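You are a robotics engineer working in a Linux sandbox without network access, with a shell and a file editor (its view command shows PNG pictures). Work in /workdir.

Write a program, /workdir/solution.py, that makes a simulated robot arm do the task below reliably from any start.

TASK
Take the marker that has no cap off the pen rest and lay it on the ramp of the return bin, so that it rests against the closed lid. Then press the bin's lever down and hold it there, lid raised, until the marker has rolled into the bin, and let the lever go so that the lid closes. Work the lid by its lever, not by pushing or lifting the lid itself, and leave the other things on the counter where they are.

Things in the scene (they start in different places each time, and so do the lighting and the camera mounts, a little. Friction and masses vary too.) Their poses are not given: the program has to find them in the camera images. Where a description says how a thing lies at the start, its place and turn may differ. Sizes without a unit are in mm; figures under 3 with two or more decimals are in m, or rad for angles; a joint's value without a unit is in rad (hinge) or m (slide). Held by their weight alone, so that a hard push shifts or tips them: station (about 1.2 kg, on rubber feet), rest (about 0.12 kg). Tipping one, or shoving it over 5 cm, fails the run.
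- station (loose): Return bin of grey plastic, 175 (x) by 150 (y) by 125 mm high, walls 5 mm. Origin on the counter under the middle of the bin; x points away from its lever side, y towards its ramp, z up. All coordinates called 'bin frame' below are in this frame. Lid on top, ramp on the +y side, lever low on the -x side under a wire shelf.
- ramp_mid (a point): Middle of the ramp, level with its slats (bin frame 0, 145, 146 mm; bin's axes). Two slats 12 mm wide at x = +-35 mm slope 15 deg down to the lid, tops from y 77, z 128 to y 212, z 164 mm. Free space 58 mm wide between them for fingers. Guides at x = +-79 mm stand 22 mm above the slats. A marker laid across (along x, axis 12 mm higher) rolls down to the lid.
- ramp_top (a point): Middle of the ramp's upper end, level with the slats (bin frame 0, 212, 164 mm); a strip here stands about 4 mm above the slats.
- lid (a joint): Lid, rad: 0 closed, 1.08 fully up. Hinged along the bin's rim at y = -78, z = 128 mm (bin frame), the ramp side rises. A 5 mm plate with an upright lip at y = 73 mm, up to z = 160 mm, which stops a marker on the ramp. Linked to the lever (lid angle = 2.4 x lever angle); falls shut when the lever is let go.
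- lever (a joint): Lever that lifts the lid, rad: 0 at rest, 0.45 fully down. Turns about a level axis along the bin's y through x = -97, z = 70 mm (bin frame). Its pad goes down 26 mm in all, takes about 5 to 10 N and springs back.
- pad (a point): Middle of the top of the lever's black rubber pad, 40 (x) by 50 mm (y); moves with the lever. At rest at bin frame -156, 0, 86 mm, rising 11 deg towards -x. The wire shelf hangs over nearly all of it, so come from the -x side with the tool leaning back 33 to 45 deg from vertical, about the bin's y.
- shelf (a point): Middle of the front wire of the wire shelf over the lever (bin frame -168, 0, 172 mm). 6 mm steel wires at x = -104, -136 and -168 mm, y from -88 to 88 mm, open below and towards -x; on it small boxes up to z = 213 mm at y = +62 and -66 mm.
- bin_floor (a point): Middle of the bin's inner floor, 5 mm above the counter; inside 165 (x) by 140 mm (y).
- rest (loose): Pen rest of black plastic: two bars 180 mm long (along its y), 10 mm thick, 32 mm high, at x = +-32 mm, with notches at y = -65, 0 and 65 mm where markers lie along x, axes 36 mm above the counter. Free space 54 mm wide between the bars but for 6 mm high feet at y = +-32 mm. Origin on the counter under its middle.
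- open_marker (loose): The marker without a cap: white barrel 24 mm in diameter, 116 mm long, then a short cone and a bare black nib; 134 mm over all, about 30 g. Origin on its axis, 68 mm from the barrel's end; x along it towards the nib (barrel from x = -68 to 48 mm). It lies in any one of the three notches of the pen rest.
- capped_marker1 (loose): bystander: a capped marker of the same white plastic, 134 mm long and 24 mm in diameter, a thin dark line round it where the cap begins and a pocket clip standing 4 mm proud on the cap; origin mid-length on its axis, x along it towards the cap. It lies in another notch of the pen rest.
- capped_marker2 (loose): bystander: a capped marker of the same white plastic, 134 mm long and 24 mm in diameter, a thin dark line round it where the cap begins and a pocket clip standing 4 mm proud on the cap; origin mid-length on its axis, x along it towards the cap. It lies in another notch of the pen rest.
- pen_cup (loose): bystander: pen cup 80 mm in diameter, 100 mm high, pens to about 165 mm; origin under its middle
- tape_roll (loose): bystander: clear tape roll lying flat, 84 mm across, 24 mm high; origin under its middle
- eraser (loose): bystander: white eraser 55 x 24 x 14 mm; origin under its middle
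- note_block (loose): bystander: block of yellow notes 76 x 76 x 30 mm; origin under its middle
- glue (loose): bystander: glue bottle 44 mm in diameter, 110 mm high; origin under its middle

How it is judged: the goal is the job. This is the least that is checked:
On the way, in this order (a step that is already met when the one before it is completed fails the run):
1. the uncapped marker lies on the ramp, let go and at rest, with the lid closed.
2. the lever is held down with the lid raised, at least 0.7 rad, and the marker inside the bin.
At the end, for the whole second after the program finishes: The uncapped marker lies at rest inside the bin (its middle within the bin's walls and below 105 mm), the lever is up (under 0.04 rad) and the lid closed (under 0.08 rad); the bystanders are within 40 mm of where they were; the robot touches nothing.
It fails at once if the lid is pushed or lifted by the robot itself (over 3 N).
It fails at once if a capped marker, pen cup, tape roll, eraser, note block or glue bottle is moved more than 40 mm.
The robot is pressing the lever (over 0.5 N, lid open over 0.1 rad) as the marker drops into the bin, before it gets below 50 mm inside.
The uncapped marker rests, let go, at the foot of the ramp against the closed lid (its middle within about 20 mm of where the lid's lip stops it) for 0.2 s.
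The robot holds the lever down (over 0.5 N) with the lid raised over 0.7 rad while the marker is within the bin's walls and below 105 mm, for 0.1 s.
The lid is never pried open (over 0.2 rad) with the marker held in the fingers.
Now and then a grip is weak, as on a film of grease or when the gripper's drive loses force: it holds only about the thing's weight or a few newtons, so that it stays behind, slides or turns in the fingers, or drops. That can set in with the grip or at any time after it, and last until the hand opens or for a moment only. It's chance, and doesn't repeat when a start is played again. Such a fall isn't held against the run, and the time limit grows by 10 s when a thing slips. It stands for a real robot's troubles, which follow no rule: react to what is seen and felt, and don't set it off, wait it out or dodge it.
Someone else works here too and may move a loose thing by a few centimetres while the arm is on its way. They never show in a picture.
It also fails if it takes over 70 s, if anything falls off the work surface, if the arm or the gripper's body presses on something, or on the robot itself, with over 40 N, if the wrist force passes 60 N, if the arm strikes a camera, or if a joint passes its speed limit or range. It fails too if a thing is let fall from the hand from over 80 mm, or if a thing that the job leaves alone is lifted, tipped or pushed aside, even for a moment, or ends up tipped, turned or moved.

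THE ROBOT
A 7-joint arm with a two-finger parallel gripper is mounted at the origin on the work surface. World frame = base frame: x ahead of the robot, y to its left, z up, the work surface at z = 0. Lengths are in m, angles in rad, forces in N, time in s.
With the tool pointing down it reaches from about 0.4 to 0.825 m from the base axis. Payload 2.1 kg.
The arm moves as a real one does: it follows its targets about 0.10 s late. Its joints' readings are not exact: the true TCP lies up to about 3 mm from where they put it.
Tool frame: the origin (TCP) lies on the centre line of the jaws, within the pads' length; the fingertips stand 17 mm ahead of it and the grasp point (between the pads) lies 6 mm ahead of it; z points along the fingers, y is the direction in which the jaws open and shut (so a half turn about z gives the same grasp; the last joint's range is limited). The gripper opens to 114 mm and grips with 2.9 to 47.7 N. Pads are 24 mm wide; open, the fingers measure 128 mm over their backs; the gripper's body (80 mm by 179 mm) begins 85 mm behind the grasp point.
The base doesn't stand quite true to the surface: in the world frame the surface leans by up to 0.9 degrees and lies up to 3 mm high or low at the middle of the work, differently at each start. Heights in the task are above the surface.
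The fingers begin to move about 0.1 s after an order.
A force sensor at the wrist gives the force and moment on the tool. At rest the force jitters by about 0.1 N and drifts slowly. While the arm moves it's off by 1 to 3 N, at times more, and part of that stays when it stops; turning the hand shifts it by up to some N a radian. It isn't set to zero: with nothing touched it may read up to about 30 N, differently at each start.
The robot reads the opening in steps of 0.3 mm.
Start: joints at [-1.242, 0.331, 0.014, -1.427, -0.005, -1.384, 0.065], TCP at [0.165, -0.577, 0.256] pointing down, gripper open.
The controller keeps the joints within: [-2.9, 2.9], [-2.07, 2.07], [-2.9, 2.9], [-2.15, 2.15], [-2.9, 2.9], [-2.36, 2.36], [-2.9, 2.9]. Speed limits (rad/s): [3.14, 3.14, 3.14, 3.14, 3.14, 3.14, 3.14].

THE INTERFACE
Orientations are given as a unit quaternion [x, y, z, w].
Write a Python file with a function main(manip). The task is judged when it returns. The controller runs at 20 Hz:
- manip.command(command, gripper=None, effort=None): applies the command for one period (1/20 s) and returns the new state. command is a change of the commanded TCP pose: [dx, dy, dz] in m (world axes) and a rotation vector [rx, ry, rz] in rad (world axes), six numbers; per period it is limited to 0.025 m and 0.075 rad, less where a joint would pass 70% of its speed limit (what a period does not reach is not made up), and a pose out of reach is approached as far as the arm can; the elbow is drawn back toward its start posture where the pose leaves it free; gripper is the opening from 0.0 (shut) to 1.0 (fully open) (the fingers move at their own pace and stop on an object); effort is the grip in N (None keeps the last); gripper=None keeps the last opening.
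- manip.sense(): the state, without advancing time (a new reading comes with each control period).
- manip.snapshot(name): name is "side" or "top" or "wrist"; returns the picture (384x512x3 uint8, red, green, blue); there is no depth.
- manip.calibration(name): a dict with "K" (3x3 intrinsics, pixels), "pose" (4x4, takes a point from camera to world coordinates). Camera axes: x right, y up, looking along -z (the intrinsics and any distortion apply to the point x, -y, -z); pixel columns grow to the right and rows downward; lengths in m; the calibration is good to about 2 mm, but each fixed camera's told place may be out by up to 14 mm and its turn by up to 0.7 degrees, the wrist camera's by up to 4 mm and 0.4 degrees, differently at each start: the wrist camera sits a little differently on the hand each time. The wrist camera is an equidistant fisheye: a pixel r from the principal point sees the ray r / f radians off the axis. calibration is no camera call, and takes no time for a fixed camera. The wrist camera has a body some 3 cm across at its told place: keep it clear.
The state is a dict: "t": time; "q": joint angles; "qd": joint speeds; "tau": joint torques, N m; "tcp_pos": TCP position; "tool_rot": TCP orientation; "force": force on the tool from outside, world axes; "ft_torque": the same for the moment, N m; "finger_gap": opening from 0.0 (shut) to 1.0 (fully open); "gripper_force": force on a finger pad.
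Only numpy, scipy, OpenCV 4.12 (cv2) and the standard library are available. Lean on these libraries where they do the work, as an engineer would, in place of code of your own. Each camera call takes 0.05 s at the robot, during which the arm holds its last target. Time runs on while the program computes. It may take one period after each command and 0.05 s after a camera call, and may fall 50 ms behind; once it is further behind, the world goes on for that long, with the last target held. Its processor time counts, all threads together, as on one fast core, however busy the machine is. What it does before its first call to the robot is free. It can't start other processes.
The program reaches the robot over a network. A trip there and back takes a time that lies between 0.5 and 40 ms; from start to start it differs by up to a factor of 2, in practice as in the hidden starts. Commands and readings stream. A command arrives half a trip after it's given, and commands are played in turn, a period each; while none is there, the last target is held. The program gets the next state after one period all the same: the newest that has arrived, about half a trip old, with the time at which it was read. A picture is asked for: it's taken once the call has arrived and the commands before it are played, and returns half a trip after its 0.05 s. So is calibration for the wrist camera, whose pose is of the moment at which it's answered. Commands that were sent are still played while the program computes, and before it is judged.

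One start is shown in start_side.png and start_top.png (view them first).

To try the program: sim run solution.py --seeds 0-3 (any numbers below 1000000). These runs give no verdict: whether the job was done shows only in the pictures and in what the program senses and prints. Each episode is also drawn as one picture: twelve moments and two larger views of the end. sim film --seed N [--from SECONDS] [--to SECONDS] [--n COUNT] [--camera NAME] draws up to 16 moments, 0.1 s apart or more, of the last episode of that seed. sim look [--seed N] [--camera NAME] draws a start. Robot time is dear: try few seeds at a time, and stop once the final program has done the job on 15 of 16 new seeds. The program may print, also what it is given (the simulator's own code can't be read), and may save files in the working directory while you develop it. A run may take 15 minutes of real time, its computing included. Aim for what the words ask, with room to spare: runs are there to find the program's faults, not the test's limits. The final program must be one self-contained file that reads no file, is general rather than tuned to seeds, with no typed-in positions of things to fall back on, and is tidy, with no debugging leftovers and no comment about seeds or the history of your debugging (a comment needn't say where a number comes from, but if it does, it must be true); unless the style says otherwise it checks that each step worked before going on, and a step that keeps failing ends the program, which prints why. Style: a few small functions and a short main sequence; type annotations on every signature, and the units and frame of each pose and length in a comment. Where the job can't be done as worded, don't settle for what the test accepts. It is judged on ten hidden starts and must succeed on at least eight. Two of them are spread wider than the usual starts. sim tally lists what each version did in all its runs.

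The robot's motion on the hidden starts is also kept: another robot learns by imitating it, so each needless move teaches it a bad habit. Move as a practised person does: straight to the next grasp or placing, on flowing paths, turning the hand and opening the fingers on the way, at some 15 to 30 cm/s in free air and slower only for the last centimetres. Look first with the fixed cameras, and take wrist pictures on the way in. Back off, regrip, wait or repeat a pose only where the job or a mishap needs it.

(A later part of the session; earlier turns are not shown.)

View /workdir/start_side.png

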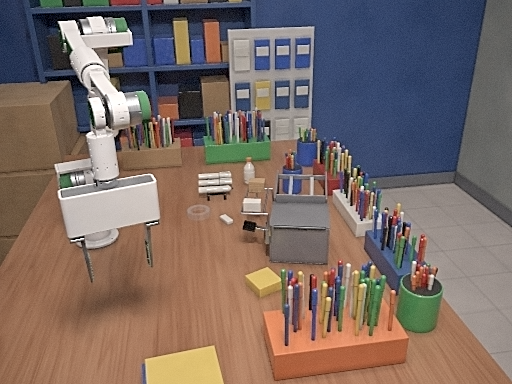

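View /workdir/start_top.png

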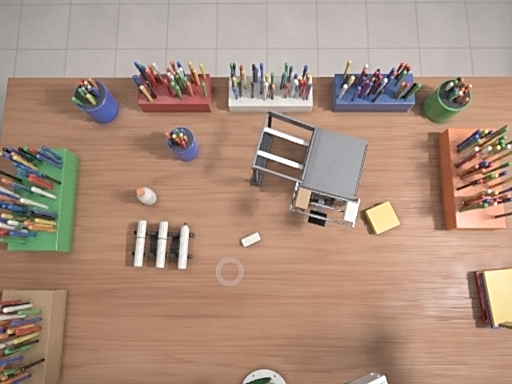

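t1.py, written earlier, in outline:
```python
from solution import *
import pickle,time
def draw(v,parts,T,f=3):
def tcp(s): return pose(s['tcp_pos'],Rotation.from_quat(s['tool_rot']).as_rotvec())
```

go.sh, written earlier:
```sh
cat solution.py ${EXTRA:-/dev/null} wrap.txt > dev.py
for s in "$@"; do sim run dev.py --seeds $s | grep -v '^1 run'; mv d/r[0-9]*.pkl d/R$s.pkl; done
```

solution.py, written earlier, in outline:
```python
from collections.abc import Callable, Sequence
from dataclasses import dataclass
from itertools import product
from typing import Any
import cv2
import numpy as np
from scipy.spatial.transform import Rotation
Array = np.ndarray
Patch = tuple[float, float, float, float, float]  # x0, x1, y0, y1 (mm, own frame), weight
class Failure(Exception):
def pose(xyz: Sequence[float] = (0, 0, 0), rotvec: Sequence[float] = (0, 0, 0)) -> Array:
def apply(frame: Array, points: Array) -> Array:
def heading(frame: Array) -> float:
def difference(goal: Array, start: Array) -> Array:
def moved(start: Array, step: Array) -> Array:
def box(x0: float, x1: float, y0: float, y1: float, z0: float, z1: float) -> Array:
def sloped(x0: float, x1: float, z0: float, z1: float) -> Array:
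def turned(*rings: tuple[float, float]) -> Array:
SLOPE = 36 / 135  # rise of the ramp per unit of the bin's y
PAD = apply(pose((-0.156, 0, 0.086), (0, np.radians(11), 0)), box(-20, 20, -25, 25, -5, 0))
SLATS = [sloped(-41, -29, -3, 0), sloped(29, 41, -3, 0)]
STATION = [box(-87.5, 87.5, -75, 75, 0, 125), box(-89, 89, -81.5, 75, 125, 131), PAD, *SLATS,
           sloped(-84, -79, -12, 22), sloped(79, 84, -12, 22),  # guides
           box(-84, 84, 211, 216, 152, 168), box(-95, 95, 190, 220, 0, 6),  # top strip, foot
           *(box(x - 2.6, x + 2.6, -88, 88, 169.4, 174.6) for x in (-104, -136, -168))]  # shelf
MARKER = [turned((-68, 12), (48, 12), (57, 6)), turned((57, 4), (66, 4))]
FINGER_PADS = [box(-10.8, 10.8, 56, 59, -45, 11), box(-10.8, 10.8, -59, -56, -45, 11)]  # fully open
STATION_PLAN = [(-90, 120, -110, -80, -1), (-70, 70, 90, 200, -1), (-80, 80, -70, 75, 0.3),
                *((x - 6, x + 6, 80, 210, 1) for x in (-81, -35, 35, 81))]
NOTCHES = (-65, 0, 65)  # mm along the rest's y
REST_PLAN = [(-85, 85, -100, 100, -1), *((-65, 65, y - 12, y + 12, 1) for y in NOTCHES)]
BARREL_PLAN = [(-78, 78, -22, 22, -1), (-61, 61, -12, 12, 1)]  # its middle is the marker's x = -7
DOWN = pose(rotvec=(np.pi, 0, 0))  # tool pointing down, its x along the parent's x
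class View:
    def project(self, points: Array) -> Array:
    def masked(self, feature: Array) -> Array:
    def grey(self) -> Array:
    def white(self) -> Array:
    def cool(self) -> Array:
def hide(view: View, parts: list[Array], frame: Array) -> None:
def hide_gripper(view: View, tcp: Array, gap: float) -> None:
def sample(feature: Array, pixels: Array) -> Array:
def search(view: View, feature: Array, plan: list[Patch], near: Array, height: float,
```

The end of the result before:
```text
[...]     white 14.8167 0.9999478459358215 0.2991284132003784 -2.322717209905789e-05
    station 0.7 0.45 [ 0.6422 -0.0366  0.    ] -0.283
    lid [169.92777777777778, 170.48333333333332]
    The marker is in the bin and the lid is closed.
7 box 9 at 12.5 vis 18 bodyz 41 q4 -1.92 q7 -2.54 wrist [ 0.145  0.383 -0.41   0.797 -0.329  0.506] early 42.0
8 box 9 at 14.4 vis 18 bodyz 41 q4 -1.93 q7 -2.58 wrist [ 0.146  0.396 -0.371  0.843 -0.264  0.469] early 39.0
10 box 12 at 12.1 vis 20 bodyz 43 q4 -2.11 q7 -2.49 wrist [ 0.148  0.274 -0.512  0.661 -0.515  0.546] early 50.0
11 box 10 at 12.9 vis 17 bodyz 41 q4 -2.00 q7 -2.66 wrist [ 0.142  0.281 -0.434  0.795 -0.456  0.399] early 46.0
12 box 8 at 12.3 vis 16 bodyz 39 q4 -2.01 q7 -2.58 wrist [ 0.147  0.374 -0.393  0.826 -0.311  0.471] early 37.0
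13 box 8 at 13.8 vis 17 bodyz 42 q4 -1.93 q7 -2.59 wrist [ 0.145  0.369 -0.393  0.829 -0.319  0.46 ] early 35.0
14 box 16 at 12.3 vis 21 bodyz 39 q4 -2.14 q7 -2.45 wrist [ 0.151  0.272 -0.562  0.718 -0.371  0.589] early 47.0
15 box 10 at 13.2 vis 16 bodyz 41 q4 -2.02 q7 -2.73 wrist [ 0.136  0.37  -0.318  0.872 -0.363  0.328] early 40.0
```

```bash
cd /workdir; cat > drop.txt <<'E'

_adv = Arm.advance
_inj = {}
def _advance(self, v):
    t = self.state['t']
    if 't0' not in _inj and self.state['gripper_force'] > 15 and holding(self): _inj['t0'] = t
    g = self.grip
    if 't0' in _inj and 0 <= t - _inj['t0'] - DELAY < 0.3 and g[0] == 0: self.grip = (0.026 / 0.114, 25)
    _adv(self, v); self.grip = g
Arm.advance = _advance
E
cat > inj.sh <<'E'
for p in "$@"; do s=${p%:*}; (cat drop.txt; echo "DELAY=${p#*:}") > x.txt; echo "== $p"; EXTRA=x.txt bash go.sh $s | grep -v "^    rest\|in hand\|^    station\|fingers\|caps\|printed"; done
E
cat > t3.py <<'E'
from t1 import *
import solution,glob
for sd in (2,5,6,7,8,9,10,11,12,13,14,15):
    L,I=pickle.load(open(f'd/R{sd}.pkl','rb')); out=[]
    v=View(I[1][1],I[1][2],I[1][3],False,I[1][4]); solution.print=lambda *a:None
    r=find_rest(v,pose((.5,.05,0)),(.25,.5),1.54); k=np.argmin([cap_line(v,n) for n in notches(r)])
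    for i in I[2:]:
        if not(2.9<i[5]['t']<5.6 and i[0]=='wrist'): continue
        w=View(i[1],i[2],i[3],True,i[4]); r=find_rest(w,r,(.06,.06),.28); wh=w.white()
        _,b=search(w,wh,BARREL_PLAN,notches(r)[k],.002,(.025,.01),[0],.003)
        F=[fit(w,wh,MARKER,b@pose(rotvec=(0,0,f))@pose((.007,0,0)),(0.006, 0.006, 0.006, 1e-5, .02, 0.06)) for f in (0,np.pi)]
        out.append('[%.2f %.2f | %.2f %.2f]'%(F[0][0],F[1][0],taper(w,wh,F[0][1]),taper(w,wh,F[1][1])))
    print(sd,*out)
E
python3 t3.py; bash inj.sh 16:0.0 17:0.4 18:0.8 19:1.2
```

```text
2 [0.69 0.71 | 0.61 -0.43] [0.73 0.67 | 0.75 0.81] [0.72 0.82 | 0.44 -0.39]
5 [0.73 0.90 | 0.41 0.22] [0.65 0.56 | 0.86 0.35] [0.63 0.63 | 0.39 -0.40]
6 [0.75 0.71 | 0.73 0.16] [0.75 0.69 | 0.84 0.25] [0.75 0.87 | 0.87 0.08]
7 [0.75 0.83 | 0.61 -0.05] [0.80 0.69 | 0.83 0.84] [0.74 0.87 | 0.85 0.43]
8 [0.78 0.68 | 0.79 0.51] [0.76 0.66 | 0.77 0.61] [0.71 0.76 | 0.75 -0.41]
9 [0.50 0.44 | 0.43 0.03] [0.69 0.61 | 0.68 0.64] [0.63 0.70 | 0.60 -0.32]
10 [0.69 0.82 | 0.37 -0.33] [0.66 0.58 | 0.79 0.55] [0.67 0.72 | 0.85 -0.45]
11 [0.76 0.68 | 0.69 -0.27] [0.77 0.67 | 0.71 0.65] [0.75 0.85 | 0.48 -0.46]
12 [0.67 0.80 | 0.40 0.23] [0.79 0.67 | 0.81 0.69] [0.72 0.74 | 0.82 -0.70]
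13 [0.63 0.77 | 0.17 0.18] [0.68 0.62 | 0.75 0.71] [0.69 0.72 | 0.81 -0.39]
14 [0.76 0.83 | 0.56 0.15] [0.76 0.63 | 0.58 0.65] [0.66 0.72 | 0.36 -0.32]
15 [0.64 0.80 | 0.31 0.19] [0.77 0.66 | 0.68 0.57] [0.76 0.65 | 0.67 0.66] [0.67 0.70 | 0.43 -0.37]
== 16:0.0
seed 16: ran (28.27 s, 0.13 s of it while the program computed)
  peaks (forces smoothed over 0.04 s; joint_speed as a share of its limit): {'wrist_N': 8.79, 'joint_speed': 0.55}; upsets: ['station was moved 20 mm at 18.3 s']
    marker 3.25 0.75 [0.4239 0.2242 0.0358] 0.224 0.001 [0.76 0.78 0.03]
    marker 4.0083 0.71 [0.4248 0.2233 0.0376] 0.227 0.001 [1.31 1.31 0.04]
    down 4.6083 False [-0.0001 -0.0007  0.0016 -0.0011  0.0026 -0.0011]
    marker 4.6083 0.71 [0.4255 0.2237 0.0389] 0.229 -0.0 [1.86 1.87 0.05]
    grip 5.0583 0.02354701426809935 24.999924302101135
    mishap 5.6083 0.017516681345781222
    stray 6.4083 [(np.float32(0.69), 0.41, array([0.424, 0.226, 0.018])), (np.float32(0.71), 0.52, array([0.426, 0.223, 0.038])), (0.0, 0.03, array([ 0.583, -0.328,  0.143]))]
    foot [-0.2831  0.3848 -0.1046] [0.92  0.392 0.012]
    marker 7.175 0.77 [0.4263 0.2227 0.0388] 0.227 0.011 [1.86 1.87 0.05]
    foot [-0.2828  0.3845 -0.1041] [0.918 0.396 0.011]
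    marker 8.175 0.76 [0.4268 0.2233 0.0396] 0.228 0.012 [1.86 1.87 0.05]
    down 8.825 False [ 0.     -0.0012  0.0011 -0.0012  0.0011 -0.0025]
    marker 8.825 0.59 [0.4346 0.2254 0.0395] 0.229 0.004 [1.86 1.87 0.05]
    marker 9.675 0.74 [0.426  0.223  0.0391] 0.229 0.025 [1.86 1.87 0.05]
    marker 10.1333 0.75 [0.4265 0.2233 0.0391] 0.228 0.007 [1.86 1.87 0.05]
    down 10.7833 False [ 0.0005 -0.0012  0.0014 -0.0002 -0.0003 -0.0026]
    marker 10.7833 0.59 [0.4348 0.2254 0.0396] 0.228 0.004 [1.86 1.87 0.05]
    marker 11.6333 0.78 [0.426  0.223  0.0391] 0.229 0.02 [1.86 1.87 0.05]
    marker 12.0833 0.74 [0.4266 0.2233 0.0392] 0.227 0.009 [1.86 1.87 0.05]
    down 12.7333 False [-0.0001 -0.0003  0.0014 -0.0003  0.0002 -0.0005]
    marker 12.7333 0.6 [0.4345 0.2253 0.0397] 0.23 0.0 [1.86 1.87 0.05]
    mishap 13.0833 0.05197572661617051
    stray 14.4333 [(np.float32(0.75), 0.09, array([0.418, 0.22 , 0.02 ])), (np.float32(0.77), 0.74, array([0.426, 0.223, 0.038])), (0.0, 0.13, array([ 0.658, -0.059,  0.143]))]
    foot [-0.2832  0.3845 -0.1053] [0.919 0.395 0.006]
    marker 14.55 0.77 [0.4256 0.2226 0.037 ] 0.225 0.008 [1.86 1.87 0.05]
    foot [-0.2835  0.3844 -0.1059] [0.919 0.395 0.008]
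    marker 15.2083 0.73 [0.4264 0.2233 0.0394] 0.23 0.014 [1.86 1.87 0.05]
    down 15.8083 False [-0.0013 -0.0011  0.0012 -0.0022  0.0039 -0.0009]
    marker 15.8083 0.7 [0.4265 0.2235 0.0396] 0.228 0.001 [1.86 1.87 0.05]
    grip 16.2583 0.02354701426809935 24.99989926815033
    down 19.9083 False [-0.0001 -0.      0.0016  0.0002  0.0005 -0.0001]
    rolled 20.7083 0.39
    foot [0.0002 0.001  0.0004] [1.    0.019 0.001]
    contact 24.6667 [ 0.0004 -0.001  -0.0034  0.0111 -0.0007 -0.0029]
    white 25.8167 1.0 0.27257469296455383 -0.0022251279984966676
    lid [170.11666666666667, 170.04444444444445]
    The marker is in the bin and the lid is closed.
seed 16 drawn, picture: /workdir/pics/film_34_16.png
== 17:0.4
seed 17: ran (22.12 s, 0.25 s of it while the program computed)
  peaks (forces smoothed over 0.04 s; joint_speed as a share of its limit): {'wrist_N': 19.82, 'joint_speed': 0.59}
    marker 3.3583 0.71 [0.4119 0.2508 0.036 ] 0.087 -0.0 [0.03 0.68 0.56]
    marker 4.1167 0.68 [0.4097 0.2515 0.0389] 0.086 0.001 [0.07 1.25 1.11]
    down 4.7167 False [-0.0001 -0.0009  0.0019 -0.002   0.0015 -0.0001]
    marker 4.7167 0.64 [0.4109 0.2518 0.0411] 0.089 -0.001 [0.08 1.86 1.59]
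    grip 5.1667 0.02354701426809935 24.999276101589203
    mishap 6.0667 0.017516681345781222
    stray 6.8667 [(np.float32(0.75), 0.84, array([0.422, 0.081, 0.009])), (np.float32(0.45), 0.28, array([0.378, 0.275, 0.041])), (np.float32(0.29), 0.01, array([0.71 , 0.017, 0.148]))]
    foot [-0.2322  0.1212 -0.1343] [ 0.883 -0.47   0.01 ]
    marker 7.85 0.78 [0.4236 0.0832 0.0093] -0.668 0.002 [0.08 1.86 1.59]
    foot [-0.2312  0.1239 -0.1339] [ 0.881 -0.473  0.002]
    marker 8.95 0.72 [0.4189 0.0882 0.0069] -0.669 0.08 [0.08 1.86 1.59]
    marker 9.6 0.72 [0.4197 0.0878 0.0072] -0.667 0.076 [0.08 1.86 1.59]
    down 10.2083 True [-0.0004 -0.0003  0.003  -0.0012  0.0012  0.0044]
    marker 10.2083 0.69 [0.4196 0.0881 0.0101] -0.669 0.064 [0.08 1.86 1.59]
    grip 10.6583 0.02354701426809935 29.659676309029237
    down 13.4583 False [ 0.0002  0.0002  0.0024  0.0011 -0.     -0.0024]
    rolled 14.2583 0.41
    foot [0.0078 0.0006 0.0017] [ 0.999 -0.038  0.001]
    contact 18.3167 [ 0.0009  0.0008 -0.0053  0.0101  0.0011  0.0003]
    white 19.4667 1.0 0.25925710797309875 0.0003115282772589295
    lid [151.98333333333332, 151.53333333333333]
    The marker is in the bin and the lid is closed.
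seed 17 drawn, picture: /workdir/pics/film_35_17.png
== 18:0.8
seed 18: ran (26.87 s, 0.3 s of it while the program computed)
  peaks (forces smoothed over 0.04 s; joint_speed as a share of its limit): {'wrist_N': 7.45, 'joint_speed': 0.64}; upsets: ['station was moved 35 mm at 16.4 s']
    marker 3.875 0.78 [0.4565 0.4181 0.0363] 0.073 0.0 [0.76 0.79 0.01]
    marker 4.7083 0.76 [0.4567 0.415  0.0376] 0.071 0.001 [1.48 1.5  0.02]
    down 5.3583 False [-0.0006  0.0005  0.0015 -0.0001  0.0008  0.0018]
    marker 5.3583 0.73 [0.4569 0.4148 0.038 ] 0.072 0.001 [2.2  2.16 0.03]
    grip 5.8083 0.02354701426809935 24.99897927045822
    mishap 7.1583 0.017516681345781222
    stray 7.9583 [(np.float32(0.61), 0.67, array([0.587, 0.39 , 0.009])), (np.float32(0.45), 0.43, array([0.482, 0.355, 0.036])), (np.float32(0.2), 0.12, array([0.694, 0.045, 0.142]))]
    foot [-0.164   0.3682 -0.134 ] [ 0.184 -0.983 -0.012]
    marker 9.8833 0.73 [0.5894 0.3833 0.0111] -1.652 0.033 [2.2  2.16 0.03]
    foot [-0.1594  0.3626 -0.1317] [ 0.192 -0.981  0.032]
    marker 10.9833 0.75 [0.5886 0.381  0.0144] -1.656 0.006 [2.2  2.16 0.03]
    marker 11.6333 0.78 [0.5886 0.383  0.0173] -1.652 0.007 [2.2  2.16 0.03]
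    down 12.2333 False [-0.0009 -0.0002  0.0016 -0.0011  0.0015 -0.0001]
    marker 12.2333 0.86 [0.5884 0.3827 0.0177] -1.651 -0.012 [2.2  2.16 0.03]
    grip 12.6833 0.02354701426809935 24.9940288066864
    mishap 18.0417 0.02354701426809935
    stray 18.8417 [(np.float32(0.47), 0.49, array([ 0.874, -0.121,  0.016])), (np.float32(0.3), 0.29, array([0.531, 0.239, 0.042])), (np.float32(0.56), 0.41, array([0.667, 0.003, 0.147]))]
    foot [-0.0047 -0.0015 -0.0023] [-1.    -0.001 -0.001]
    foot [-0.0047 -0.0015 -0.0023] [-1.    -0.001 -0.001]
    contact 23.175 [ 0.0007  0.0005 -0.0059  0.0114  0.0039 -0.001 ]
    white 24.375 1.0 0.11938299983739853 -0.0005033817380592776
    lid [169.1, 168.61111111111111]
    The marker is in the bin and the lid is closed.
seed 18 drawn, picture: /workdir/pics/film_36_18.png
== 19:1.2
seed 19: ran (21.62 s, 0.15 s of it while the program computed)
  peaks (forces smoothed over 0.04 s; joint_speed as a share of its limit): {'wrist_N': 7.77, 'joint_speed': 0.56}
    marker 3.5167 0.73 [0.4476 0.2676 0.0374] 0.051 -0.001 [0.8  0.83 0.01]
    marker 4.2167 0.76 [0.447  0.2657 0.0362] 0.048 0.002 [1.34 1.46 0.04]
    down 4.875 False [ 0.0001 -0.0014  0.0019 -0.002   0.0018 -0.0003]
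    marker 4.875 0.72 [0.4462 0.2658 0.0377] 0.048 0.001 [1.89 2.09 0.06]
    grip 5.325 0.02354701426809935 24.99714732170105
    mishap 7.025 0.017516681345781222
    stray 7.825 [(np.float32(0.66), 0.61, array([0.588, 0.011, 0.009])), (np.float32(0.0), 0.39, array([0.506, 0.234, 0.038])), (np.float32(0.31), 0.13, array([ 0.662, -0.071,  0.141]))]
    foot [-0.1319  0.1176 -0.1342] [0.952 0.307 0.017]
    marker 8.4583 0.83 [0.5864 0.0114 0.0087] 0.033 0.009 [1.89 2.09 0.06]
    foot [-0.1332  0.1181 -0.1343] [0.951 0.31  0.009]
    marker 9.5583 0.77 [0.5868 0.0098 0.0069] 0.032 -0.015 [1.89 2.09 0.06]
    down 10.2083 False [-0.0006  0.0006  0.0017 -0.      0.0003 -0.0073]
    marker 10.2083 0.78 [0.5869 0.0101 0.0081] 0.033 0.005 [1.89 2.09 0.06]
    grip 10.6583 0.02354701426809935 25.409269751016836
    down 13.1083 False [ 0.0004  0.0002  0.002  -0.0003 -0.0001 -0.0005]
    rolled 13.9167 0.66
    foot [0.0016 0.0005 0.0004] [ 1.    -0.019  0.   ]
    contact 17.9667 [ 0.0008 -0.     -0.004   0.0111  0.0021 -0.0016]
    white 19.1167 1.0 0.09289176017045975 -0.00016292256288877316
    lid [149.4388888888889, 149.31666666666666]
    The marker is in the bin and the lid is closed.
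seed 19 drawn, picture: /workdir/pics/film_37_19.png
```

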